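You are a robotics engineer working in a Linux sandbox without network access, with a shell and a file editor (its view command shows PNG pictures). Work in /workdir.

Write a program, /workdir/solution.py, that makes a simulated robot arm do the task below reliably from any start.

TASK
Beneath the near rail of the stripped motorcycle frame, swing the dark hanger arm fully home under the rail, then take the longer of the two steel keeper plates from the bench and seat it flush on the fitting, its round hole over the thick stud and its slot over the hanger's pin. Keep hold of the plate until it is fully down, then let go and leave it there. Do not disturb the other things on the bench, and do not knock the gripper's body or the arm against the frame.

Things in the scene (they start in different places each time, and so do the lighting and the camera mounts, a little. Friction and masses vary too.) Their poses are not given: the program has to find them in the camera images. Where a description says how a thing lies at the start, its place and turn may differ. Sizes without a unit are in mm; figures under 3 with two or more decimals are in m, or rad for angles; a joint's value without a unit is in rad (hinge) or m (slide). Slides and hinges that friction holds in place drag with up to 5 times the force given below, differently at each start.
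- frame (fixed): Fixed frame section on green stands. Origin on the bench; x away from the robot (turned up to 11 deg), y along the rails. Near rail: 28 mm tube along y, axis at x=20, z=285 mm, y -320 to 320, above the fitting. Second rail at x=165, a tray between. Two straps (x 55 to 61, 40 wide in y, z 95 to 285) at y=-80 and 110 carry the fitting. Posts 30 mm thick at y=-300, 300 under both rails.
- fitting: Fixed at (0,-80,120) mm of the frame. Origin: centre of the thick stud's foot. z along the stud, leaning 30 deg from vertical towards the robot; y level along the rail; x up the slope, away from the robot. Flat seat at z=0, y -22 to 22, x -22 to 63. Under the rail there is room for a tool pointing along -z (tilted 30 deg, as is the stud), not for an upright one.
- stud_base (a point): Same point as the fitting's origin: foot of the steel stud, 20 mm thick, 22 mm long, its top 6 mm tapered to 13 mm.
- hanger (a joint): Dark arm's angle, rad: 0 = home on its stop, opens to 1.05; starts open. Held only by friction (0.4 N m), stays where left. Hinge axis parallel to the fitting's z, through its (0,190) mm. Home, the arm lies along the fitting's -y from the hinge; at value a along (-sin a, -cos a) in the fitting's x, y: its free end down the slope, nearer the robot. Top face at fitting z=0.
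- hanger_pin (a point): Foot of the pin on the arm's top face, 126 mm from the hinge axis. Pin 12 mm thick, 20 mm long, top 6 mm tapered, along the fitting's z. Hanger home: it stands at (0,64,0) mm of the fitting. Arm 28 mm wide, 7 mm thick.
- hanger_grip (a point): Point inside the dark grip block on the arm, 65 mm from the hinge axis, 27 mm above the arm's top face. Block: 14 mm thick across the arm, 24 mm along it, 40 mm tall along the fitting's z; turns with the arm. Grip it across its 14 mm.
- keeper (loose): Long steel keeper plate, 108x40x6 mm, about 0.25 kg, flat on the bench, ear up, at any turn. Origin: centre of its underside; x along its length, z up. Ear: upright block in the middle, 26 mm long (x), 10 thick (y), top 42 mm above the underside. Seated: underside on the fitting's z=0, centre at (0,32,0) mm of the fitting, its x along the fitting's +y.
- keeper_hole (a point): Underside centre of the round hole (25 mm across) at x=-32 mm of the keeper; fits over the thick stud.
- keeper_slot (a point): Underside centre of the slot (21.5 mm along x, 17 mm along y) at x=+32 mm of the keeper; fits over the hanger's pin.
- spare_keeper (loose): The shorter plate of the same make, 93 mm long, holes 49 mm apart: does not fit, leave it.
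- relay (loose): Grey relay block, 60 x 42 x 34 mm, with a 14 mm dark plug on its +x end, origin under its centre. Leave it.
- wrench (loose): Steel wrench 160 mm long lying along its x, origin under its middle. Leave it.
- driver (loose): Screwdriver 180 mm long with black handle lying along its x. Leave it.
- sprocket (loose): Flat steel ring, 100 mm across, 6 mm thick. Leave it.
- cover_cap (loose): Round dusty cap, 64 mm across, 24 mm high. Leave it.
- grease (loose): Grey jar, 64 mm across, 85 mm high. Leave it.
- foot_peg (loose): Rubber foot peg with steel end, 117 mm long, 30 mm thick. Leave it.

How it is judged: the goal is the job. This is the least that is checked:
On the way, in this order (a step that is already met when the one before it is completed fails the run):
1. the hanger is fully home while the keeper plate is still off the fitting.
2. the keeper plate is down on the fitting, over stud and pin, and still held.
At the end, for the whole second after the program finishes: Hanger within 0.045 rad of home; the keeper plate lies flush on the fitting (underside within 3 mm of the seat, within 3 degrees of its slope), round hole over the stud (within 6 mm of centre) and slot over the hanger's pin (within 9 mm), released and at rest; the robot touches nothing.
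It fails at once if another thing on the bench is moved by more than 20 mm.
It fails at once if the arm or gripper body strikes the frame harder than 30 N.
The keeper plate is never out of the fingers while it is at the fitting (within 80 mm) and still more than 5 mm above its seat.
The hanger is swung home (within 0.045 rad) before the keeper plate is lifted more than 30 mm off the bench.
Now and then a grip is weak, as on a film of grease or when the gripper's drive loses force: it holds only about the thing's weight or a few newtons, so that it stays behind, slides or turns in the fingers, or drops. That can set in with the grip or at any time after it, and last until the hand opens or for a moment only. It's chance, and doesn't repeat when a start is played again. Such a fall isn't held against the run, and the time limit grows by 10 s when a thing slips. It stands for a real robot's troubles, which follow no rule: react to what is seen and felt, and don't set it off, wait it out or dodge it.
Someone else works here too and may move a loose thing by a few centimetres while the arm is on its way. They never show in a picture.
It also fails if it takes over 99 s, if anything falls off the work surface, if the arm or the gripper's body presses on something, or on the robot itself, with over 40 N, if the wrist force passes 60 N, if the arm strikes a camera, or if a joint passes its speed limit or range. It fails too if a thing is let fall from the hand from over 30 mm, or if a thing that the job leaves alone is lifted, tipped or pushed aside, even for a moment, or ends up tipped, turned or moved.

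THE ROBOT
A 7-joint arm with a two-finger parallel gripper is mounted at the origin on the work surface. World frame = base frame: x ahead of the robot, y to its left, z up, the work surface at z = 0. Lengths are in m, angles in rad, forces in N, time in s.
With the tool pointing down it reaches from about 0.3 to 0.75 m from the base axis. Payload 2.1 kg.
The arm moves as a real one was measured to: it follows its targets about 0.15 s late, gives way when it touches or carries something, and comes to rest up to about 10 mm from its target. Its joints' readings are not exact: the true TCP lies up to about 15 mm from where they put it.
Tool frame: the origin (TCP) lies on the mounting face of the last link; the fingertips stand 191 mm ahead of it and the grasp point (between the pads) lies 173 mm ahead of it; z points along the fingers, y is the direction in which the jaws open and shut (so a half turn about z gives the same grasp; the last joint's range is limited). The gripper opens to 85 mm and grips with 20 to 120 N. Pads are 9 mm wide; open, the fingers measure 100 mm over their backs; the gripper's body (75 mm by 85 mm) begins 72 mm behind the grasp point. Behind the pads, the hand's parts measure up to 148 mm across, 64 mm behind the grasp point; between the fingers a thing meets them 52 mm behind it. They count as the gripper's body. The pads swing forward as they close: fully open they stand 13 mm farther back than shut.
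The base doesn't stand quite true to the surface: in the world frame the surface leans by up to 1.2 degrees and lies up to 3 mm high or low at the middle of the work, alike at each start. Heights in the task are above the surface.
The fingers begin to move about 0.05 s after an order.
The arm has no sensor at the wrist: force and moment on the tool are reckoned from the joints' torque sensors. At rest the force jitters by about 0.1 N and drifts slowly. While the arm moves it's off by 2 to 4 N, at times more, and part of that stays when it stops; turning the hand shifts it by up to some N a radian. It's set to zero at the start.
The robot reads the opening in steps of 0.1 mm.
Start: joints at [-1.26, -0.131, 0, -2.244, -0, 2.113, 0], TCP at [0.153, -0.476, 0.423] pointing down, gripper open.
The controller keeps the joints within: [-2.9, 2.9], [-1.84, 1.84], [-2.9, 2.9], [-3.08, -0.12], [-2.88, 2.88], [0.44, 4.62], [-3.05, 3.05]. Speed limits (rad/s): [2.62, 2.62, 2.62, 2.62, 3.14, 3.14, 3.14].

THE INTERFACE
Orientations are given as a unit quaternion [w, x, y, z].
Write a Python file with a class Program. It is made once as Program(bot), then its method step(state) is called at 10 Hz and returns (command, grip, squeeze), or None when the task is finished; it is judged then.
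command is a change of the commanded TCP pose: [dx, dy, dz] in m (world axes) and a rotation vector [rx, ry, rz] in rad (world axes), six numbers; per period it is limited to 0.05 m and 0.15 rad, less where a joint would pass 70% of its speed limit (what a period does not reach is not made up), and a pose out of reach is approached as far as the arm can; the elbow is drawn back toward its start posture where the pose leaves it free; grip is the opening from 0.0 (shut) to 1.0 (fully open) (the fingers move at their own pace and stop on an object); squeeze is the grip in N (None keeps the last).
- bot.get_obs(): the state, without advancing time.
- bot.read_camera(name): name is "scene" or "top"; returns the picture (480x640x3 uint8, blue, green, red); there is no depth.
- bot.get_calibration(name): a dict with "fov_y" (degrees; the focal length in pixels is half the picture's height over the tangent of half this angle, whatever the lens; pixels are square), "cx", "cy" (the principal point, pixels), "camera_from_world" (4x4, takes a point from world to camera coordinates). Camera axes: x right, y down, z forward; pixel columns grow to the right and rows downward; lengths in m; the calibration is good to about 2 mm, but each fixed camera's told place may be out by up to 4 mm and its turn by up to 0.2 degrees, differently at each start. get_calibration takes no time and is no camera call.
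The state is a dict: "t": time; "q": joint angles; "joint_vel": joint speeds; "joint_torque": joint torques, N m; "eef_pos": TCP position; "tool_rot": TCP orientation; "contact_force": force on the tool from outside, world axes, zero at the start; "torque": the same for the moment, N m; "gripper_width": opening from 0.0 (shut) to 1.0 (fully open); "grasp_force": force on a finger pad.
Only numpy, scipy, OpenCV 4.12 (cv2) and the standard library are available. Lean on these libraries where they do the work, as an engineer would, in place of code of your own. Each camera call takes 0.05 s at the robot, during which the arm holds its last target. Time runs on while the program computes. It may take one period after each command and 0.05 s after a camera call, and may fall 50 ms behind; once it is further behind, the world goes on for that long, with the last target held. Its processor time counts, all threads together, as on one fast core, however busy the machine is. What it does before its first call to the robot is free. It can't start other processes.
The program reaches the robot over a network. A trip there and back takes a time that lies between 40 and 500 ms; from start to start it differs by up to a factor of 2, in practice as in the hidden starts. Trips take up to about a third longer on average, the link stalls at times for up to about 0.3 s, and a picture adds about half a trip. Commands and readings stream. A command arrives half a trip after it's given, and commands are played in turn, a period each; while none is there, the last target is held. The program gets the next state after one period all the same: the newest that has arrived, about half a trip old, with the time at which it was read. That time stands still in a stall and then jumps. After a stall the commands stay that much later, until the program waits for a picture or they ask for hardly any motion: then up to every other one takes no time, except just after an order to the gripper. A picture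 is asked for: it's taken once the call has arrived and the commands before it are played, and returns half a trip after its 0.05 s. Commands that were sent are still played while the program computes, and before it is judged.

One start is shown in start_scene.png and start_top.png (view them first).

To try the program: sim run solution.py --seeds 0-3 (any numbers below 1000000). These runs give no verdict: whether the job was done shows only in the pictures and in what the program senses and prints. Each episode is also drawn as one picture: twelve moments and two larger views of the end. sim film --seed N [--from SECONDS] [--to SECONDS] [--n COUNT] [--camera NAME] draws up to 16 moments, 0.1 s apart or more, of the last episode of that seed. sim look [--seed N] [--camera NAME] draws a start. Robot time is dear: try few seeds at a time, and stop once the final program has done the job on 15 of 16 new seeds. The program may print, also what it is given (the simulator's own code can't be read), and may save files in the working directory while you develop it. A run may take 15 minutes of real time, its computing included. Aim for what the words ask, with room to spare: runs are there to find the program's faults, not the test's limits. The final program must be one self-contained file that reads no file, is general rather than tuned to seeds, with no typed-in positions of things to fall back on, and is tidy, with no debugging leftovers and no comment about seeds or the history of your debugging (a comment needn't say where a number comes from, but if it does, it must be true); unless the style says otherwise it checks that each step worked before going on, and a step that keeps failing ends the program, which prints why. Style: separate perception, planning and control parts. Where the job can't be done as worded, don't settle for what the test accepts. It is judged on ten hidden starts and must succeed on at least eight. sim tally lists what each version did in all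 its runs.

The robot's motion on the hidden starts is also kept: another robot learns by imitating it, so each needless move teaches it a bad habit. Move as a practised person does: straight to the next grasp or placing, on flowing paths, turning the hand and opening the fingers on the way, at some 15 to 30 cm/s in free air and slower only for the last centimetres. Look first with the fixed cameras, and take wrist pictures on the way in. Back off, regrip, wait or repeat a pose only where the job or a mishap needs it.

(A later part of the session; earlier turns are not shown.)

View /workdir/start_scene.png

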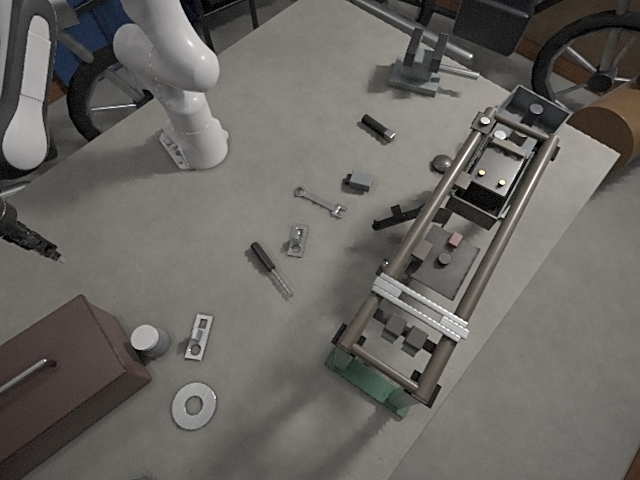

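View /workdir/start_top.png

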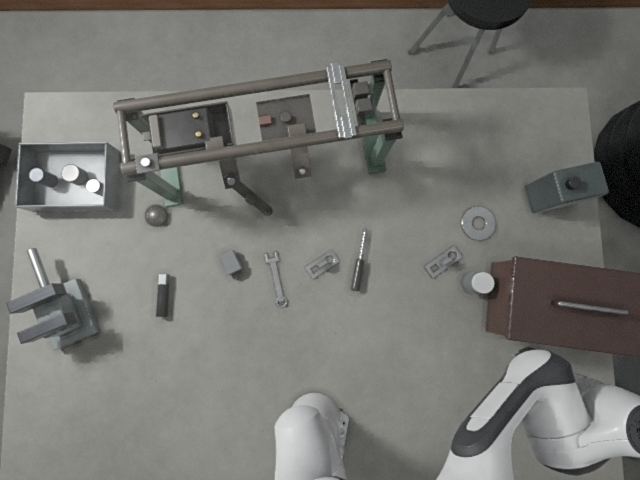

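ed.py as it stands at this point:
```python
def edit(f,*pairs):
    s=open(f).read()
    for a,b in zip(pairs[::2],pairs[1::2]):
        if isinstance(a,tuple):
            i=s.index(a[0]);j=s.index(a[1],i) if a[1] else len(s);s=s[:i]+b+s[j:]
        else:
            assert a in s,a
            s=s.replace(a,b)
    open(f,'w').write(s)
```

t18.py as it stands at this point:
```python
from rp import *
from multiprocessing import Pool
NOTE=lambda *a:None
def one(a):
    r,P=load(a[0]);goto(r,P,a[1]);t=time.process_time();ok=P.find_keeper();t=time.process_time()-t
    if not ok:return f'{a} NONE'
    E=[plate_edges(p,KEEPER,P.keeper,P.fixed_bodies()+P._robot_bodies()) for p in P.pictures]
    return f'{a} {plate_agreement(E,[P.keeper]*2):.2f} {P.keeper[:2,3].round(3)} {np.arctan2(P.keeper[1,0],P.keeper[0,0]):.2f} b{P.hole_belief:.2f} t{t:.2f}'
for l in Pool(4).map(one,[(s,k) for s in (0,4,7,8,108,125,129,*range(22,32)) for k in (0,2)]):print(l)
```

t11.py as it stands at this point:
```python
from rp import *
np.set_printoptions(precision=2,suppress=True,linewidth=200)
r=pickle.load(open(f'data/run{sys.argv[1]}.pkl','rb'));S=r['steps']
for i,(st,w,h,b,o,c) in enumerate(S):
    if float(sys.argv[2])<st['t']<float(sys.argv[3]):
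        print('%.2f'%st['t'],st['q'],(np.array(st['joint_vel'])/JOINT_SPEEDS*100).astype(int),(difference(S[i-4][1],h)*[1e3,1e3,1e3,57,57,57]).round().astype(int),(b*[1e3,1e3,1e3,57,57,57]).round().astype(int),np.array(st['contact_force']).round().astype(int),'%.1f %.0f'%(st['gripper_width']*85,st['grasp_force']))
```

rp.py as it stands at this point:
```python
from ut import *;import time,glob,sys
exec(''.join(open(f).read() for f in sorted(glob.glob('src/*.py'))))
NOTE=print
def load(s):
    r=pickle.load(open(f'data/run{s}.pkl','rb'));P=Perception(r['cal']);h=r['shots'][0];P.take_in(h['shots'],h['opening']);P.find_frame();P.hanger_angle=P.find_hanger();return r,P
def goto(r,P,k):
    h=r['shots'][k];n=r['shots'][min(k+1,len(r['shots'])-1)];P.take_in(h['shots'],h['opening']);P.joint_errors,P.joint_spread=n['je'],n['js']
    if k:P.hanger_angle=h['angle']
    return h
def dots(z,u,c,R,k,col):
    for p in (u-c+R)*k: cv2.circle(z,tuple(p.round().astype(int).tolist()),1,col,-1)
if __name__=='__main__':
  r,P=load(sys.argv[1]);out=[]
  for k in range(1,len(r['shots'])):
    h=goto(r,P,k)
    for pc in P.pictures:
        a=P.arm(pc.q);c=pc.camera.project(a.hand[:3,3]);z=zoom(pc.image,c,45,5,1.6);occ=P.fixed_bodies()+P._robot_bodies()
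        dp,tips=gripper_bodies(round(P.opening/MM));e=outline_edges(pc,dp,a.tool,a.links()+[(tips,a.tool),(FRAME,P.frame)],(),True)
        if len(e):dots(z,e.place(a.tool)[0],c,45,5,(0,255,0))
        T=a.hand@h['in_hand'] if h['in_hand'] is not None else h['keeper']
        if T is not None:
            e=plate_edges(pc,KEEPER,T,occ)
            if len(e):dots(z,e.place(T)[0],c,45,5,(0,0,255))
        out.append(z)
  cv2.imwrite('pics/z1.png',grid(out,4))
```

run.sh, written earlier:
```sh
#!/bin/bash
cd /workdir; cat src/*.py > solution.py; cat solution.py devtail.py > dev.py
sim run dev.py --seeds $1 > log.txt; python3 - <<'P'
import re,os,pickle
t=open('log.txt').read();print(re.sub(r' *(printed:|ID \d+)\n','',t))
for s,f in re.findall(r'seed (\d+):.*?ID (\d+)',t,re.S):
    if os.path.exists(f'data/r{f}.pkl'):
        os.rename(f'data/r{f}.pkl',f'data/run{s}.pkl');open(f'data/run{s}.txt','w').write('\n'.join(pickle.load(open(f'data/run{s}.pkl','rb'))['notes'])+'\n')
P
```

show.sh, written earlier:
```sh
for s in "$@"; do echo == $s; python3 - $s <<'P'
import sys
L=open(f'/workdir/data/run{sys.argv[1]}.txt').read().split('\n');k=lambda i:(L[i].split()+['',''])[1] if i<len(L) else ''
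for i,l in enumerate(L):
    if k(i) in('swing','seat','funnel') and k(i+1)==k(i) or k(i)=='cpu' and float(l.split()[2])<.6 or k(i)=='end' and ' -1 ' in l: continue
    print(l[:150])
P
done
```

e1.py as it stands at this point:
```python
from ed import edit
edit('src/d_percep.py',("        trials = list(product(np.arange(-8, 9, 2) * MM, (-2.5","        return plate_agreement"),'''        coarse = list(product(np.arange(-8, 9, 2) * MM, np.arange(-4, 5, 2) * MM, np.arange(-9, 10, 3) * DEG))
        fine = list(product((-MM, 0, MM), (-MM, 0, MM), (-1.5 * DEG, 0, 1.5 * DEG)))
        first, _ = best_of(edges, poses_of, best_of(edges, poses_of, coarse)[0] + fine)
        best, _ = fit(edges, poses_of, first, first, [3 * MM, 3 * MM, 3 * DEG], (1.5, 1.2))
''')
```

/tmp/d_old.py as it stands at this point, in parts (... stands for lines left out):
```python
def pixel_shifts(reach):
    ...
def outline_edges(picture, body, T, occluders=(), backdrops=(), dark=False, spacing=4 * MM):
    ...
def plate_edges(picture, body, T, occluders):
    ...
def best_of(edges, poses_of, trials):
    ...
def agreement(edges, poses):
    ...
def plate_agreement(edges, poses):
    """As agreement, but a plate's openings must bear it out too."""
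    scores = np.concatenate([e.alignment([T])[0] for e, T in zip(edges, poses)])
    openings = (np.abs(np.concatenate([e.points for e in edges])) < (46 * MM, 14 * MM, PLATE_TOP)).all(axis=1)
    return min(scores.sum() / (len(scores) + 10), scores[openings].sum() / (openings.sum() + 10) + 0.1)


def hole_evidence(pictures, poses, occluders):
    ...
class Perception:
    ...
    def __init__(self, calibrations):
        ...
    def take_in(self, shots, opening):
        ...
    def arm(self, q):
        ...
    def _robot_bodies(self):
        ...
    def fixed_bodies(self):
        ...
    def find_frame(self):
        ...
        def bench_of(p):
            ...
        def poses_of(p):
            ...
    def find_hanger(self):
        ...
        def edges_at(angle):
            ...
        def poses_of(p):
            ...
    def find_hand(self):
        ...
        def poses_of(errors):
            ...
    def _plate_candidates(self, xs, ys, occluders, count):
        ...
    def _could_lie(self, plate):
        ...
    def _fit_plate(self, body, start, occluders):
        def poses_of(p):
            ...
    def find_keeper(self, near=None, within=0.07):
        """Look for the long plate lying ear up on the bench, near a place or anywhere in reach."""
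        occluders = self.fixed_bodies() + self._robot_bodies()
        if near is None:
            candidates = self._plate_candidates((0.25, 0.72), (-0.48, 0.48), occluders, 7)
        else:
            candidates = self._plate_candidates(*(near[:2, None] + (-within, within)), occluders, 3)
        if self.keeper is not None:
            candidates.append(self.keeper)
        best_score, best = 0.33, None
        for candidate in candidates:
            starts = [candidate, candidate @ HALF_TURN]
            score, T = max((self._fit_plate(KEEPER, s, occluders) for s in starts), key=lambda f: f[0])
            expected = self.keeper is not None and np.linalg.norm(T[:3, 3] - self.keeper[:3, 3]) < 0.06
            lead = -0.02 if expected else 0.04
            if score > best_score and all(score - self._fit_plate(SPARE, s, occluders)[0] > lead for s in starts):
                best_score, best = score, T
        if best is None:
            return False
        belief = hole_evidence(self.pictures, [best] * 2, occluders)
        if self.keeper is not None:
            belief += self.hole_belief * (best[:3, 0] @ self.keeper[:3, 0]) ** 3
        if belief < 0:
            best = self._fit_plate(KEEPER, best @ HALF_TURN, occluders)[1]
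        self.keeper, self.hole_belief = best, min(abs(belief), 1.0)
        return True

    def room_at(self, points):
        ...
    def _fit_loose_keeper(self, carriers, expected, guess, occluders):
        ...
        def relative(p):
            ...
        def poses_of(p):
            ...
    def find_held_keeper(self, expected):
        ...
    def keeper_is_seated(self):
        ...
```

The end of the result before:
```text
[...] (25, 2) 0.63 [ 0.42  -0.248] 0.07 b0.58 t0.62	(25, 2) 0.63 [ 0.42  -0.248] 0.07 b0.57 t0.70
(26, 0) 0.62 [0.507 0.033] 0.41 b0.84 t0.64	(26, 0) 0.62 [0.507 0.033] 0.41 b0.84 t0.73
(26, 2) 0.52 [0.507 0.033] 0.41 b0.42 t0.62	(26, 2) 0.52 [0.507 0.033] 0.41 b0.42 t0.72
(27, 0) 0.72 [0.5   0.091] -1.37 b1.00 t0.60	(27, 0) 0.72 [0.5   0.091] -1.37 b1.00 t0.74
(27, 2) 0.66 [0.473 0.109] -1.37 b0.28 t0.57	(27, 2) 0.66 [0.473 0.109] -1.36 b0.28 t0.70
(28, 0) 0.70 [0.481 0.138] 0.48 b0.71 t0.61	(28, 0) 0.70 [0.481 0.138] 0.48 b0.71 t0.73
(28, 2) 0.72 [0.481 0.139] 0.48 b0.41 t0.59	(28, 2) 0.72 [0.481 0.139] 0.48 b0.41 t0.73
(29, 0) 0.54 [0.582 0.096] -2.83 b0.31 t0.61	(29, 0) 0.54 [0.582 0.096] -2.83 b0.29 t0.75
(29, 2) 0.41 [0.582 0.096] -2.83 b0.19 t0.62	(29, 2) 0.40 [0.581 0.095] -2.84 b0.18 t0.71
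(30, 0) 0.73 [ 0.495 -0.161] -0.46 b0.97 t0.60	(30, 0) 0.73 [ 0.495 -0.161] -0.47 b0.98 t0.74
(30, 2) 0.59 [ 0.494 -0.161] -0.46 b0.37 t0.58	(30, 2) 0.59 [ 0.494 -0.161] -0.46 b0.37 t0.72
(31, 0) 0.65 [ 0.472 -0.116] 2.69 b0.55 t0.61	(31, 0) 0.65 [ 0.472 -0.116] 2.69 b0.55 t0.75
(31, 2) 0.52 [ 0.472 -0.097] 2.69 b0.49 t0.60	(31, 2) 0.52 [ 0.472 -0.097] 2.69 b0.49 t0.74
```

```bash
cd /workdir && cp /tmp/d_old.py src/d_percep.py && cat > e1.py <<'E'
from ed import edit
edit('src/d_percep.py',"    return min(scores.sum() / (len(scores) + 10), scores[openings].sum() / (openings.sum() + 10) + 0.1)","    whole, inner = (part.sum() / (len(part) + 10) for part in (scores, scores[openings]))\n    return whole - 0.5 * max(0.0, whole - inner - 0.1)","0.33, None","0.34, None","As agreement, but a plate's openings must bear it out too.","As agreement, but marked down where a plate's openings don't bear it out.")
E
python3 e1.py; OMP_NUM_THREADS=1 python3 t18.py > /tmp/b.txt; paste /tmp/a.txt /tmp/b.txt | grep -E "29|125|108|\(7"; ./run.sh 29,125,7 && ./show.sh 29 125 7
```

```text
(4, 0) 0.60 [0.429 0.083] 2.16 b0.90 t0.60	(4, 0) 0.60 [0.429 0.083] 2.16 b0.90 t0.60
(4, 2) 0.53 [0.429 0.083] 2.16 b0.62 t0.63	(4, 2) 0.53 [0.429 0.083] 2.16 b0.62 t0.63
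(7, 0) 0.53 [0.492 0.091] -1.47 b0.56 t0.61	(7, 0) 0.56 [0.492 0.091] -1.47 b0.56 t0.59
(7, 2) 0.54 [0.492 0.092] -1.47 b0.56 t0.60	(7, 2) 0.56 [0.492 0.092] -1.47 b0.56 t0.60
(108, 0) 0.60 [0.539 0.007] -0.66 b0.44 t0.58	(108, 0) 0.60 [0.539 0.007] -0.66 b0.44 t0.63
(108, 2) 0.53 [ 0.524 -0.015] -0.65 b0.47 t0.65	(108, 2) 0.57 [ 0.524 -0.015] -0.65 b0.47 t0.65
(125, 0) NONE	(125, 0) NONE
(125, 2) 0.57 [ 0.543 -0.11 ] -0.83 b0.64 t0.61	(125, 2) 0.57 [ 0.543 -0.11 ] -0.83 b0.64 t0.62
(129, 0) 0.39 [0.519 0.044] 2.43 b0.40 t0.59	(129, 0) 0.39 [0.519 0.044] 2.43 b0.40 t0.64
(129, 2) NONE	(129, 2) 0.39 [0.519 0.044] 2.45 b0.34 t0.66
(29, 0) 0.54 [0.582 0.096] -2.83 b0.31 t0.61	(29, 0) 0.54 [0.582 0.096] -2.83 b0.31 t0.63
(29, 2) 0.41 [0.582 0.096] -2.83 b0.19 t0.62	(29, 2) 0.42 [0.582 0.096] -2.83 b0.19 t0.61
seed 29: ran (41.19 s, 5.8 s of it while the program computed)
  peaks (forces smoothed over 0.04 s; joint_speed as a share of its limit): {'wrist_N': 34.41, 'joint_speed': 0.54}
    Done: the hanger is home and the keeper is seated.
seed 125: ran (39.78 s, 4.49 s of it while the program computed)
  peaks (forces smoothed over 0.04 s; joint_speed as a share of its limit): {'wrist_N': 34.08, 'joint_speed': 0.46}; upsets: ['keeper was moved 32 mm at 3.1 s']
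    Done: the hanger is home and the keeper is seated.
seed 7: ran (26.81 s, 2.51 s of it while the program computed)
  peaks (forces smoothed over 0.04 s; joint_speed as a share of its limit): {'wrist_N': 31.51, 'joint_speed': 0.46}
    Done: the hanger is home and the keeper is seated.
seed 7 drawn, picture: /workdir/pics/film_63_7.png
seed 29 drawn, picture: /workdir/pics/film_63_29.png
seed 125 drawn, picture: /workdir/pics/film_63_125.png
3 run

== 29
0.36 start [ 0.588 -0.003 -0.003] 0.519 [ 0.582  0.096 -0.002] 0.306
4.77 hand True [-2.318  1.168 -2.143] [ 0.125  0.104  0.15  -0.109 -0.16  -0.302 -0.086] [ -1.472  -3.802   2.801 -22.281   4.125  -2.311]
5.97 end 4 [-1.276 -1.113  1.728] [-0.325  0.131  0.496 -2.381 -0.876  2.601  0.01 ]
6.37 shut 3 12.039 68.524 [1.685 2.2   1.639] [-30.668   7.535  21.633]
7.97 swing 0.003 0.064 0.028 0.000 31.253 32.530 [ -8.114 -32.541  -8.27 ] [-0.967  0.077 -0.39 ] 0.012 71.498
8.45 grasp None [-0.014  0.097]
8.45 cpu 1.657
12.32 hand True [1.187 1.993 0.356] [ 0.581  0.148 -0.165  0.009  0.157 -0.302 -0.29 ] [ -1.065  -4.124   0.6   -13.276  11.617 -11.647]
12.32 seated 0.121 [-2.95   0.339 -0.901  0.054 -0.268  0.311]
12.32 grasp (False, array([-0.766, -0.   , -0.643,  0.   ])) [-0.014  0.097]
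12.32 cpu 1.131
16.55 hand True [-1.696  0.004 -1.095] [ 0.467  0.11  -0.16  -0.18   0.264 -0.301 -0.314] [  5.003  -3.251  -2.379 -21.022 -13.817 -15.918]
16.55 hanger 0.000 keeper [-0.028 -0.016 -0.   ] 0.304
16.55 grasp False [-0.766 -0.    -0.643  0.   ]
18.59 end 3 [ 1.163  0.745 -1.121] [ 2.257 -1.102 -2.124 -2.512  0.286  4.049 -1.137]
18.99 shut 3 7.803 70.930 [ 0.603  1.004 -0.31 ] [-1.584  1.834  0.963]
20.49 down [-0.12  0.  ]
23.38 touch -0.013 [-6.224 -0.067  4.075] [ 0.001  0.001 -0.003]
26.48 hand True [1.175 1.503 0.98 ] [ 0.507  0.055 -0.022 -0.109  0.55  -0.353 -0.508] [-2.518  0.978  2.261  5.364  4.08  12.339]
26.48 seated 0.145 [-3.182  0.257 -0.986  0.011  0.245  0.309]
26.48 grasp (True, array([-0., -0., -1.,  0.])) [-0.117 -0.001]
29.38 hand True [-0.013 -0.796 -0.095] [ 0.437  0.083 -0.053 -0.075  0.563 -0.419 -0.483] [ 1.363  0.309  1.623  2.593 -5.654  1.907]
29.38 hanger -0.002 keeper [0.121 0.453 0.003] 0.710
29.38 grasp True [ 0. -0. -1.  0.]
31.25 end 4 [-1.674 -2.437 -0.099] [ 0.096  0.22  -0.077 -2.502  0.056  2.721 -1.041]
31.65 shut 3 7.469 70.350 [ 0.442  0.513 -1.995] [-6.334 -1.632 -1.324]
34.99 hand True [ 0.365  0.006 -0.732] [ 0.423  0.254 -0.047  0.035  0.535 -0.447 -0.544] [ -1.39   -1.717   2.854  -7.209 -13.36   -6.359]
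34.99 held 0.576
34.99 held 0.576 0.740 0.710 [1.21  0.398 0.395 0.271 0.011 0.066]
38.12 seat [-1.058 -0.263 -0.238] -8.200 5.882 0 7.469 71.156
39.79 seated 0.414 [ 0.115  1.091  1.798  0.491 -0.048 -0.258]

== 125
0.39 start [ 0.551 -0.088 -0.002] 0.504 None 0.000
4.55 hand True [-4.622 -1.374  0.714] [ 0.269 -0.907 -0.038 -0.642 -0.015 -0.356 -0.335] [-1.393  0.967  1.182 -3.338  2.631 -0.564]
5.87 end 3 [-1.097  0.437 -0.922] [-0.558  0.     0.539 -2.541 -0.863  2.739 -0.124]
6.38 shut 4 11.928 69.654 [ 2.009  5.27  -0.295] [-4.421 -3.306  2.984]
7.97 swing -0.006 0.064 0.028 -0.006 31.165 29.669 [ -4.496 -29.617  -6.02 ] [ 0.16  -0.249 -0.582] 0.012 71.036
10.87 hand True [-3.113  1.693 -1.331] [ 0.58  -0.868  0.035 -0.723  0.167 -0.635 -0.506] [-3.062  1.094  1.646  8.456 11.867 -6.862]
10.87 seated 0.051 [-0.466  0.936  0.535  0.342 -1.2    0.638]
10.87 grasp (False, array([ 0.927, -0.187, -0.324,  0.   ])) [-0.005 -0.023]
10.87 cpu 0.900
14.26 hand True [-4.946 -1.361 -4.64 ] [ 0.132 -0.669  0.476 -1.029  0.652 -0.497 -0.628] [  2.321  -2.165   6.669 -29.929   5.634   9.837]
14.26 hanger -0.001 keeper [ 0.129 -0.031 -0.001] 1.000
14.26 grasp False [ 0.927 -0.187 -0.324  0.   ]
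16.42 end 4 [-1.309 -2.575 -0.915] [ 0.32   0.553 -0.126 -2.339 -1.79   2.041 -0.811]
17.19 shut 7 9.921 55.907 [-6.608  1.825 -1.105] [-0.59  -1.164  4.684]
18.92 down [-0.2   0.04]
21.71 touch -0.012 [-3.441  0.083  5.895] [0.002 0.001 0.   ]
24.80 hand True [0.533 0.902 1.255] [ 0.076 -0.69   0.611 -0.883  0.789 -0.559 -0.567] [  2.427  -0.863   3.106  -5.552 -11.718   4.371]
24.80 seated 0.152 [-0.745  0.894  0.735  0.251 -1.051  0.602]
24.80 grasp (True, array([ 0.259, -0.   , -0.966,  0.   ])) [-0.197  0.038]
27.55 hand True [ 0.741 -1.972  1.204] [-0.277 -0.812  0.675 -0.781  0.872 -0.713 -0.639] [ 1.534 -1.206  2.484 -9.663 -7.87  -3.695]
27.55 hanger -0.001 keeper [ 0.009 -0.181 -0.001] 0.993
27.55 grasp True [ 0.259 -0.    -0.966  0.   ]
29.19 end 3 [-0.057 -2.608 -1.43 ] [ 0.168 -0.007 -0.186 -2.813 -0.691  2.729 -0.967]
29.60 shut 3 7.469 70.278 [ 0.915  1.339 -1.409] [-2.649 -0.807 -0.528]
33.47 hand True [ 0.293 -2.771  0.444] [-0.438 -0.753  0.668 -0.704  0.731 -0.486 -0.689] [-2.455 -0.125  1.281 12.668 -2.89  -8.238]
33.47 held 0.492
33.47 held 0.492 0.396 0.993 [1.245 0.736 0.899 0.323 0.197 0.885]
36.59 seat [ 1.198 -0.814  1.348] -5.600 5.190 0 7.469 70.902
38.36 seated 0.397 [1.223 1.303 1.113 0.397 0.474 0.098]

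== 7
0.27 start [ 0.521 -0.085 -0.002] 0.635 [ 0.492  0.091 -0.001] 0.558
4.11 hand True [-5.268  3.735 -2.055] [ 0.442 -0.791  0.072 -0.777  0.116 -0.551 -0.018] [ 2.902  1.263  3.624  2.914 -9.964  1.345]
5.42 end 1 [-0.34  -0.303 -3.784] [-0.215 -0.115  0.31  -2.722  1.504  3.082  0.691]
5.83 shut 3 12.039 69.122 [ 0.816 -1.431  1.052] [-2.562 -1.155  1.862]
7.53 swing -0.029 0.065 0.027 -0.029 28.395 24.498 [-2.044 24.541 -8.178] [ 0.647 -0.1   -1.542] 0.012 70.015
7.92 grasp (True, array([-0.   ,  0.174, -0.985,  0.   ])) [-0.006  0.179]
10.33 hand True [-0.092  1.619 -0.285] [ 0.726 -0.695 -0.028 -0.791  0.454 -0.418 -0.185] [ 4.235 -0.592  2.076  1.482  4.797  1.022]
10.33 hanger 0.004 keeper [-0.078  0.272  0.001] 1.000
10.33 grasp True [-0.     0.174 -0.985  0.   ]
12.94 end 5 [-0.208  1.448 -2.197] [-0.186  0.236  0.32  -2.542 -0.304  2.919  1.89 ]
13.93 shut 9 7.580 69.209 [-0.025 -5.671 -0.91 ] [-1.358 -0.771  5.266]
18.19 hand True [-0.361 -5.799  2.169] [-0.159 -0.729  0.371 -0.598  0.667 -0.587 -0.442] [ -0.364  -1.786   2.677  -0.99   -0.414 -27.216]
18.19 held 0.552
18.19 held 0.552 0.951 1.000 [-1.115  0.749  4.026  0.363 -0.546  0.273]
23.23 seat [-0.934  1.21  -1.706] -3.714 8.782 0 7.580 69.367
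25.43 seated 0.536 [0.092 1.177 1.173 0.481 0.32  0.142]
```

View /workdir/pics/film_63_125.png

```bash
cd /workdir && ./run.sh 32-39 && ./show.sh 32 33 34 35 36 37 38 39 | grep -vE " end |swing"
```

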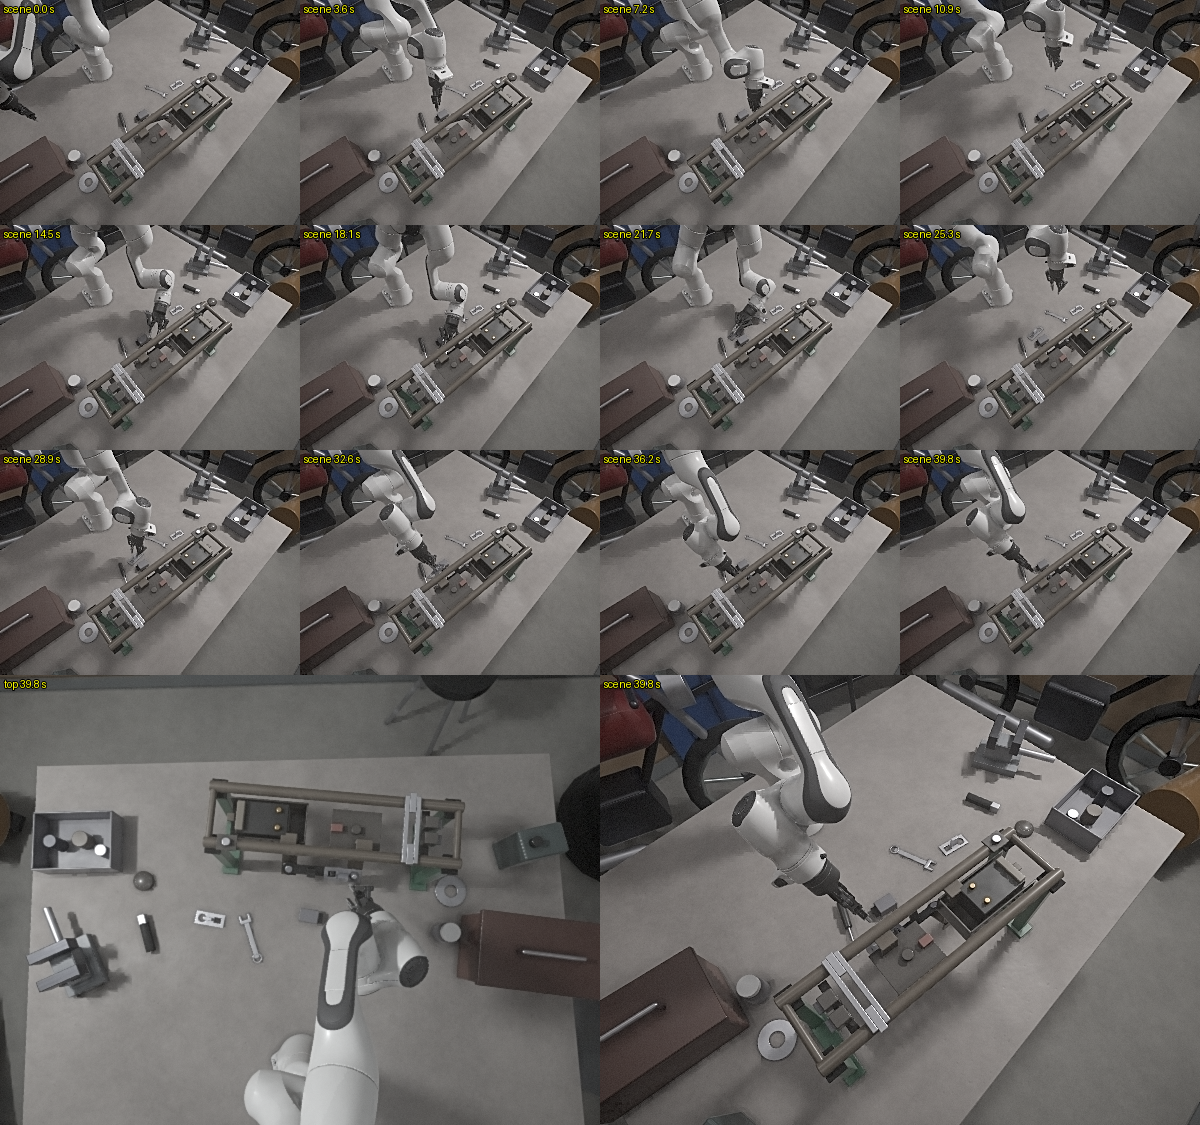

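```text
seed 32: ran (23.58 s, 1.81 s of it while the program computed)
  peaks (forces smoothed over 0.04 s; joint_speed as a share of its limit): {'wrist_N': 38.06, 'joint_speed': 0.32}
    Done: the hanger is home and the keeper is seated.
seed 33: ran (22.55 s, 1.68 s of it while the program computed)
  peaks (forces smoothed over 0.04 s; joint_speed as a share of its limit): {'wrist_N': 30.82, 'joint_speed': 0.45}; upsets: ['keeper was moved 18 mm at 10.1 s']
    Done: the hanger is home and the keeper is seated.
seed 34: ran (25.61 s, 1.96 s of it while the program computed)
  peaks (forces smoothed over 0.04 s; joint_speed as a share of its limit): {'wrist_N': 34.78, 'joint_speed': 0.46}
    Done: the hanger is home and the keeper is seated.
seed 35: ran (19.57 s, 2.07 s of it while the program computed)
  peaks (forces smoothed over 0.04 s; joint_speed as a share of its limit): {'wrist_N': 22.76, 'joint_speed': 0.45}; upsets: ['keeper was moved 22 mm at 2.5 s']
    Done: the hanger is home and the keeper is seated.
seed 36: ran (22.62 s, 1.82 s of it while the program computed)
  peaks (forces smoothed over 0.04 s; joint_speed as a share of its limit): {'wrist_N': 30.77, 'joint_speed': 0.43}
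    Done: the hanger is home and the keeper is seated.
seed 37: ran (23.11 s, 1.68 s of it while the program computed)
  peaks (forces smoothed over 0.04 s; joint_speed as a share of its limit): {'wrist_N': 27.79, 'joint_speed': 0.4}
    Done: the hanger is home and the keeper is seated.
seed 38: ran (25.42 s, 2.19 s of it while the program computed)
  peaks (forces smoothed over 0.04 s; joint_speed as a share of its limit): {'wrist_N': 29.31, 'joint_speed': 0.46}; upsets: ['keeper was moved 34 mm at 10.3 s']
    Done: the hanger is home and the keeper is seated.
seed 39: ran (31.3 s, 3.02 s of it while the program computed)
  peaks (forces smoothed over 0.04 s; joint_speed as a share of its limit): {'wrist_N': 32.74, 'joint_speed': 0.42}
    Trying again: the keeper slipped out of the fingers.
    Done: the hanger is home and the keeper is seated.
seed 32 drawn, picture: /workdir/pics/film_71_32.png
seed 33 drawn, picture: /workdir/pics/film_71_33.png
seed 34 drawn, picture: /workdir/pics/film_71_34.png
seed 35 drawn, picture: /workdir/pics/film_71_35.png
seed 36 drawn, picture: /workdir/pics/film_71_36.png
seed 37 drawn, picture: /workdir/pics/film_71_37.png
seed 38 drawn, picture: /workdir/pics/film_71_38.png
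seed 39 drawn, picture: /workdir/pics/film_71_39.png
8 run

== 32
0.34 start [ 0.584 -0.017 -0.001] 0.799 [0.397 0.389 0.002] 1.000
0.34 cpu 0.942
4.73 hand True [-5.215  4.096 -0.073] [ 0.388 -0.679  0.392 -0.514  0.309 -0.433  0.779] [ -2.77   -3.047   1.949 -18.358  11.931  -1.014]
6.35 shut 3 11.928 68.256 [ 1.34   3.822 -0.296] [ 4.08  -7.38  -4.992]
9.15 grasp (True, array([ 0.259, -0.   , -0.966,  0.   ])) [-0.212  0.394]
12.75 hand True [-1.588  0.12  -1.198] [ 0.38  -0.588  0.444 -0.573  0.497 -0.511  0.55 ] [-2.389 -1.059 -0.313 -4.077  5.535  0.449]
12.75 hanger -0.004 keeper [ 0.409 -0.296 -0.003] 1.000
12.75 grasp True [ 0.259 -0.    -0.966  0.   ]
14.72 shut 3 7.580 70.828 [ 0.476  0.509 -1.105] [ 0.231 -1.491  1.064]
17.66 hand True [-0.529 -1.698  0.61 ] [-0.049 -0.755  0.788 -0.736  0.35  -0.265  0.611] [  1.207  -4.363  -1.885  -8.446   6.817 -13.663]
17.66 held 0.546
17.66 held 0.546 0.444 1.000 [-3.13   1.48   2.58   0.688 -0.662  0.318]
20.28 seat [ 0.592 -0.664  1.193] -3.000 5.237 0 7.580 70.699
22.18 seated 0.440 [1.604 1.436 0.928 0.242 0.02  0.176]

== 33
0.26 start [ 0.646 -0.066 -0.002] 0.751 [ 0.372 -0.343 -0.002] 1.000
0.26 cpu 0.978
4.54 hand True [-3.64   3.971 -0.378] [ 0.232 -0.342  0.267 -0.322  0.426 -0.395  0.326] [ -0.411  -2.833   2.267 -16.19    4.752  11.36 ]
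6.07 shut 3 11.928 69.750 [1.934 2.649 0.083] [-7.133 -1.779  5.681]
8.46 grasp (True, array([ 0., -0., -1.,  0.])) [-0.248 -0.301]
11.23 hand True [-0.356  1.84  -0.421] [ 0.248 -0.445  0.306 -0.497  0.747 -0.452 -0.057] [-2.128  1.983  1.997 17.321  1.515 -6.457]
11.23 hanger 0.001 keeper [17.876  3.087 -0.03 ] 1.000
11.23 grasp True [-0. -0. -1.  0.]
13.25 shut 4 7.469 71.580 [ 0.704  1.038 -1.247] [-1.795 -0.505  4.068]
16.93 hand True [ 0.118 -0.092  0.027] [ 0.22  -0.43   0.313 -0.46   0.652 -0.495 -0.098] [ 3.418  1.259  2.671  1.554 -9.79  -6.889]
16.93 held 0.569
16.93 held 0.569 0.698 1.000 [ 2.446  0.717  0.583  0.136 -1.028 -0.201]
19.67 seat [-0.595 -0.255  2.284] -3.000 4.053 0 7.469 71.188
21.17 seated 0.465 [ 1.102  1.703  1.523  0.42   0.444 -0.037]

== 34
0.35 start [ 0.59   0.026 -0.002] 0.702 [ 0.531  0.224 -0.001] 0.728
0.35 cpu 0.943
5.19 hand True [-4.173 -1.163 -0.915] [ 0.161 -0.479  0.053 -0.445  0.046 -0.44  -0.371] [ -3.052  -3.465   0.437 -20.002  13.136  -4.587]
6.79 shut 3 12.151 70.247 [1.293 3.63  0.889] [-10.017  -1.117  14.24 ]
9.10 grasp (True, array([ 0.259, -0.   , -0.966,  0.   ])) [-0.048  0.201]
11.81 hand True [-2.321  0.737 -1.799] [ 0.181 -0.418  0.188 -0.607  0.41  -0.428 -0.54 ] [ 4.243  0.894  1.634 -2.968 -4.354 -6.979]
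11.81 hanger 0.013 keeper [0.039 0.194 0.002] 1.000
11.81 grasp True [ 0.259 -0.    -0.966  0.   ]
13.98 shut 3 7.580 70.943 [-1.864  1.048  0.944] [ 0.492  1.649 -1.321]
19.27 hand True [ 0.258 -0.875 -0.088] [ 0.079 -0.371  0.269 -0.586  0.258 -0.298 -0.436] [-0.393  1.495  3.092 -8.836 -9.909 16.387]
19.27 held 0.563
19.27 held 0.563 0.434 1.000 [ 3.924 -1.315 -2.538 -0.412 -0.635 -0.627]
22.61 seat [ 1.087 -0.525 -3.105] -9.500 4.277 0 7.580 71.036
24.21 seated 0.491 [1.421 1.674 2.768 0.494 0.157 0.067]

== 35
0.30 start [ 0.622 -0.089 -0.002] 0.505 [ 0.453 -0.11  -0.002] 0.855
0.30 cpu 0.910
4.47 hand True [-3.065  3.434 -1.73 ] [ 0.17  -0.265  0.121 -0.395  0.009 -0.274 -0.2  ] [ 0.921 -0.064  1.86  -1.328 -6.889 -2.44 ]
5.89 shut 3 11.928 69.484 [ 0.509 -1.542  1.342] [-3.845  0.512  0.471]
7.69 grasp (True, array([ 0., -0., -1.,  0.])) [-0.17   0.006]
9.53 hand True [1.769 0.969 0.841] [ 0.2   -0.211  0.138 -0.208  0.607 -0.304 -0.096] [ 1.084 -0.061 -1.845  3.812 12.552  0.763]
9.53 hanger 0.014 keeper [  3.693 -21.862  -0.09 ] 1.000
9.53 grasp True [ 0. -0. -1.  0.]
11.54 shut 3 7.580 70.686 [ 0.164 -0.227  0.406] [-0.297  0.086 -0.688]
13.38 hand True [-0.116  0.258  0.102] [ 0.134 -0.241  0.19  -0.203  0.665 -0.409  0.019] [  2.133  -0.449   0.108   2.08   -5.097 -11.097]
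13.38 held 0.412
13.38 held 0.412 0.116 1.000 [-2.01   1.031  0.383  0.161 -0.947  0.387]
16.43 seat [ 0.176 -0.871  1.492] -4.300 4.440 0 7.580 71.204
18.19 seated 0.346 [ 1.499  1.754  2.853  0.454 -0.197  0.1  ]

== 36
0.28 start [ 0.55  -0.124 -0.003] 0.796 [ 0.461 -0.    -0.002] 0.624
0.28 cpu 0.933
4.19 hand True [-3.57   3.001 -1.158] [ 0.447 -0.398  0.05  -0.402  0.33  -0.333 -0.235] [ 1.002 -0.127  1.447  0.349 -7.85   1.331]
5.97 shut 4 11.928 68.316 [ 1.07   2.056 -0.459] [-3.483 -1.011  1.553]
8.28 grasp (True, array([ 0.259, -0.   , -0.966,  0.   ])) [-0.093  0.121]
10.33 hand True [-1.484  0.987 -0.697] [ 0.515 -0.394  0.111 -0.458  0.655 -0.451 -0.48 ] [-1.843  0.145  0.798  2.3    6.693 -5.832]
10.33 hanger 0.001 keeper [-0.689 -0.078  0.002] 1.000
10.33 grasp True [ 0. -0. -1.  0.]
12.92 shut 3 7.469 70.241 [-0.681  0.139 -2.127] [ 0.843  2.58  -0.488]
16.79 hand True [-0.697 -0.676  0.03 ] [ 0.393 -0.471  0.157 -0.547  0.74  -0.412 -0.525] [ -1.971  -3.57    2.861 -11.258  -8.27   -5.178]
16.79 held 0.601
16.79 held 0.601 0.480 1.000 [ 3.414  0.919  1.053  0.571 -0.385  0.864]
19.71 seat [ 0.929 -1.026  0.511] -6.900 5.734 0 7.469 71.071
21.29 seated 0.451 [ 1.029  0.915  0.866  0.149  0.104 -0.101]

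== 37
0.32 start [ 0.61  -0.066 -0.003] 0.615 [ 0.476 -0.163 -0.003] 0.685
0.32 cpu 0.937
4.49 hand True [-2.025  6.293 -3.383] [ 0.351  0.192  0.268 -0.089  0.224 -0.26   0.107] [  1.09   -1.578   2.446 -12.593  -8.184   4.502]
6.01 shut 3 11.928 69.788 [-0.578 -0.553  1.171] [-1.255  1.399  0.854]
8.11 grasp (True, array([ 0., -0., -1.,  0.])) [-0.14  -0.088]
11.29 hand True [0.664 1.363 0.981] [ 0.124  0.114  0.569 -0.004  0.652 -0.456 -0.109] [ -3.378  -2.931   0.255 -11.135  16.91   14.839]
11.29 hanger 0.008 keeper [ 2.106 -6.643 -0.032] 0.964
11.29 grasp True [ 0. -0. -1.  0.]
13.32 shut 3 7.469 70.568 [-0.829  0.374 -1.666] [ 1.989 -0.982  3.393]
16.62 hand True [ 0.451 -0.346  0.139] [ 0.118  0.169  0.553  0.072  0.665 -0.44  -0.112] [ -0.718   2.193   3.459   6.231 -11.861 -17.019]
16.62 held 0.639
16.62 held 0.639 0.716 0.964 [-3.503  1.126 -2.191  1.025 -0.513 -1.533]
19.93 seat [ 0.721 -0.901 -1.122] -9.500 5.547 0 7.469 70.245
21.71 seated 0.443 [1.957 1.38  1.408 0.546 0.915 0.217]

== 38
0.38 start [ 0.674 -0.095 -0.004] 0.922 [ 0.472  0.286 -0.002] 0.645
0.38 cpu 0.939
4.80 hand True [-5.273  3.679 -3.992] [ 0.136 -0.217  0.152 -0.586 -0.127 -0.356 -0.253] [ 0.145 -0.045  2.076 -3.75  -5.842  1.021]
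6.33 shut 3 12.039 64.198 [1.802 0.393 0.356] [-13.459  -0.08   14.186]
8.82 grasp (True, array([ 0., -0., -1.,  0.])) [-0.185  0.39 ]
12.62 hand True [-0.499  3.129 -0.088] [ 0.111 -0.141  0.364 -0.573  0.296 -0.072 -0.407] [-4.815  2.616 -1.226 11.206 15.812  2.479]
12.62 hanger 0.005 keeper [  4.067 -32.679  -0.116] 1.000
12.62 grasp True [ 0. -0. -1.  0.]
14.78 shut 3 7.580 70.719 [ 0.194  0.607 -0.456] [ 1.496  0.978 -1.651]
18.79 hand True [-0.127 -0.241  0.543] [ 0.042 -0.209  0.376 -0.553  0.362 -0.204 -0.343] [ -2.023  -6.847   0.273 -16.481  -7.86   -8.55 ]
18.79 held 0.470
18.79 held 0.470 0.408 1.000 [ 2.561 -0.609  0.354  0.129 -0.473 -1.468]
22.35 seat [-0.522 -0.947 -0.398] -8.200 5.506 0 7.580 71.295
24.02 seated 0.496 [ 0.06   1.616  1.287  0.249 -0.387 -0.287]

== 39
0.34 start [ 0.652 -0.038 -0.002] 0.750 [ 0.485 -0.222 -0.003] 1.000
0.34 cpu 0.977
4.85 hand True [-3.275  4.889 -2.095] [ 0.33   0.074  0.319 -0.046  0.059 -0.608 -0.154] [ -0.31   -3.182   2.712 -17.45    2.655  11.405]
6.38 shut 3 11.928 69.529 [1.854 1.222 0.818] [-2.38  -2.728  1.884]
8.89 grasp (True, array([-0., -0., -1.,  0.])) [-0.153 -0.196]
11.78 hand True [1.396 1.754 1.425] [ 0.542 -0.143  0.224 -0.128  0.586 -0.52  -0.315] [-1.986 -1.431  1.211  2.907 -1.354  4.265]
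11.78 hanger 0.009 keeper [-0.163  0.038 -0.   ] 1.000
11.78 grasp True [ 0. -0. -1.  0.]
13.78 shut 3 7.580 70.621 [ 0.095 -0.406  0.525] [-1.447  0.421 -2.523]
14.69 MISHAP the keeper slipped out of the fingers
16.89 hand True [ 0.477 -0.1   -0.224] [ 0.596 -0.043  0.135 -0.071  0.62  -0.468 -0.313] [-1.241  0.201  1.346 -4.88  11.246  9.643]
16.89 seated 0.267 [-1.018  0.082 -2.378  0.415 -1.097 -0.312]
16.89 grasp (True, array([ 0., -0., -1.,  0.])) [-0.151 -0.194]
19.92 hand True [0.286 0.669 0.517] [ 0.56  -0.125  0.23  -0.089  0.693 -0.502 -0.383] [ -0.285   2.105  -0.066  13.091  -8.834 -16.284]
19.92 hanger 0.009 keeper [-0.217  0.083  0.   ] 1.000
19.92 grasp True [-0. -0. -1.  0.]
22.07 shut 3 7.469 70.468 [ 0.638 -0.816 -1.451] [-2.29   1.317  2.279]
24.45 hand True [-0.779 -0.757 -1.182] [ 0.588 -0.062  0.117 -0.16   0.636 -0.482 -0.307] [ -0.088   1.124   3.697  -2.816 -11.877  -8.255]
24.45 held 0.614
24.45 held 0.614 0.603 1.000 [-2.763  0.705 -2.611  0.517 -1.968  1.19 ]
28.07 seat [-0.107 -0.368 -1.096] -10.800 6.016 0 7.469 70.523
29.91 seated 0.553 [0.564 1.669 1.915 0.429 0.338 0.003]
```

```bash
cd /workdir && python3 t11.py 39 13.6 15.3 | cut -c100-200; cat > t19.py <<'E'
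from rp import *
from multiprocessing import Pool
NOTE=lambda *a:None
def one(s):
    r,P=load(s);o=[];z=[]
    for k in (len(r['shots'])-1,2,3):
        h=goto(r,P,k);P.hanger_angle=0;occ=P.fixed_bodies()+P._robot_bodies()
        sc,T=P._fit_loose_keeper([P.frame]*2,SEATED,np.zeros(6),occ);T=P.frame@T
        E=[plate_edges(p,KEEPER,T,occ) for p in P.pictures];o.append((sc,[(e.points,e.alignment([T])[0]) for e in E]))
        if k!=3:
          for p,e in zip(P.pictures,E):
            c=p.camera.project(T[:3,3]);zz=zoom(p.image,c,30,5,1.5);z.append(zz)
    return s,o,z
R=Pool(4).map(one,[7,20,21,22,23,24,25,26,27,28,29,30,31,32,33,34,35,36,37,38,39,125,129,108])
pickle.dump(R,open('/tmp/R.pkl','wb'))
for s,o,z in R:print(s,[(round(float(sc),2),[(len(a),round(float(a.mean()),2) if len(a) else 0) for _,a in E]) for sc,E in o])
cv2.imwrite('pics/z1.png',grid([x for s,o,z in R if s in(35,39,31,125,29,28,25,22) for x in z],8)[:,:])
E
OMP_NUM_THREADS=1 python3 t19.py
```

View /workdir/pics/z1.png

```text
0 -3] 7.6 71
0  1] 7.6 71
 [-3  0  2] 7.6 71
  1  0  0  0] [-2  0  0] 9.5 13
  1  0  0  0] [-2  0  1] 9.6 12
 0  0] [-2  0 -2] 9.6 12
  1  0  0  0] [-2  0 -3] 9.6 11
 [ 2 -1  1  0  0  0] [-1 -1 -2] 9.6 8
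 [ 2 -1  1  0  0  0] [ 0  0 -3] 8.0 11
2 -12] [ 2 -1  1  0  0  0] [-1  0  0] 0.0 0
3 -14] [ 2 -1  1  0  0  0] [ 0 -1  0] 0.0 0
4 -14] [ 2 -1  1  0  0  0] [-1  1  0] 0.0 0
[ 2 -1  1  0  0  0] [-1  1  0] 0.0 0
  1  1 -1  0] [-1  1 -1] 3.6 0
  1  1 -1  0] [ 0  2 -1] 18.3 0
  1  1 -1  0] [-1  2 -1] 33.2 0
7 [(0.54, [(141, 0.57), (21, 0.49)]), (0.22, [(138, 0.27), (37, 0.12)]), (0.19, [(140, 0.24), (37, 0.14)])]
20 [(0.49, [(149, 0.48), (33, 0.63)]), (0.27, [(147, 0.23), (33, 0.46)]), (0.19, [(147, 0.13), (35, 0.44)])]
21 [(0.48, [(123, 0.5), (19, 0.58)]), (0.22, [(149, 0.24), (26, 0.14)]), (0.19, [(121, 0.15), (22, 0.18)])]
22 [(0.48, [(126, 0.53), (22, 0.37)]), (0.24, [(148, 0.23), (15, -0.06)]), (0.32, [(119, 0.33), (15, 0.07)])]
23 [(0.48, [(144, 0.55), (20, 0.3)]), (0.15, [(148, 0.15), (29, 0.13)]), (0.23, [(136, 0.24), (29, 0.21)])]
24 [(0.45, [(142, 0.44), (22, 0.84)]), (0.17, [(149, 0.2), (20, 0.0)]), (0.18, [(129, 0.22), (17, 0.07)])]
25 [(0.42, [(146, 0.51), (40, 0.26)]), (0.14, [(142, 0.18), (35, 0.03)]), (0.19, [(125, 0.24), (31, -0.01)])]
26 [(0.51, [(130, 0.58), (43, 0.44)]), (0.13, [(148, 0.12), (41, 0.19)]), (0.18, [(116, 0.23), (25, 0.13)])]
27 [(0.51, [(124, 0.5), (24, 0.7)]), (0.29, [(143, 0.26), (30, 0.52)]), (0.37, [(123, 0.39), (39, 0.38)])]
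28 [(0.42, [(139, 0.39), (43, 0.6)]), (0.16, [(149, 0.16), (46, 0.16)]), (0.19, [(120, 0.23), (39, 0.12)])]
29 [(0.41, [(142, 0.51), (24, 0.01)]), (0.12, [(150, 0.11), (32, 0.32)]), (0.12, [(150, 0.12), (33, 0.23)])]
30 [(0.48, [(133, 0.58), (36, 0.42)]), (0.11, [(142, 0.18), (34, -0.09)]), (0.13, [(122, 0.21), (33, -0.08)])]
31 [(0.39, [(121, 0.47), (16, 0.35)]), (0.13, [(150, 0.13), (21, -0.01)]), (0.16, [(118, 0.21), (35, 0.06)])]
32 [(0.44, [(142, 0.51), (28, 0.25)]), (0.15, [(147, 0.19), (41, 0.05)]), (0.22, [(139, 0.26), (40, -0.02)])]
33 [(0.46, [(133, 0.49), (28, 0.5)]), (0.18, [(142, 0.11), (31, 0.48)]), (0.2, [(133, 0.18), (36, 0.39)])]
34 [(0.49, [(134, 0.55), (25, 0.55)]), (0.19, [(142, 0.24), (28, -0.01)]), (0.27, [(135, 0.26), (33, 0.48)])]
35 [(0.35, [(131, 0.4), (16, 0.16)]), (0.19, [(151, 0.23), (17, -0.05)]), (0.15, [(140, 0.18), (22, 0.13)])]
36 [(0.45, [(147, 0.47), (38, 0.44)]), (0.12, [(141, 0.18), (35, -0.04)]), (0.26, [(141, 0.37), (32, -0.04)])]
37 [(0.44, [(139, 0.56), (27, 0.56)]), (0.13, [(132, 0.06), (27, 0.38)]), (0.23, [(138, 0.21), (28, 0.23)])]
38 [(0.5, [(116, 0.55), (49, 0.52)]), (0.19, [(150, 0.2), (25, -0.1)]), (0.18, [(106, 0.14), (25, 0.06)])]
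39 [(0.55, [(128, 0.56), (27, 0.6)]), (0.25, [(144, 0.18), (36, 0.57)]), (0.27, [(148, 0.19), (36, 0.61)])]
125 [(0.4, [(147, 0.48), (36, 0.13)]), (0.05, [(142, 0.12), (38, -0.17)]), (0.07, [(142, 0.13), (32, -0.22)])]
129 [(0.47, [(142, 0.49), (32, 0.58)]), (0.12, [(142, 0.16), (24, -0.09)]), (0.11, [(142, 0.13), (24, -0.04)])]
108 [(0.43, [(148, 0.51), (32, 0.2)]), (0.15, [(148, 0.19), (38, 0.1)]), (0.14, [(149, 0.16), (38, 0.04)])]
```

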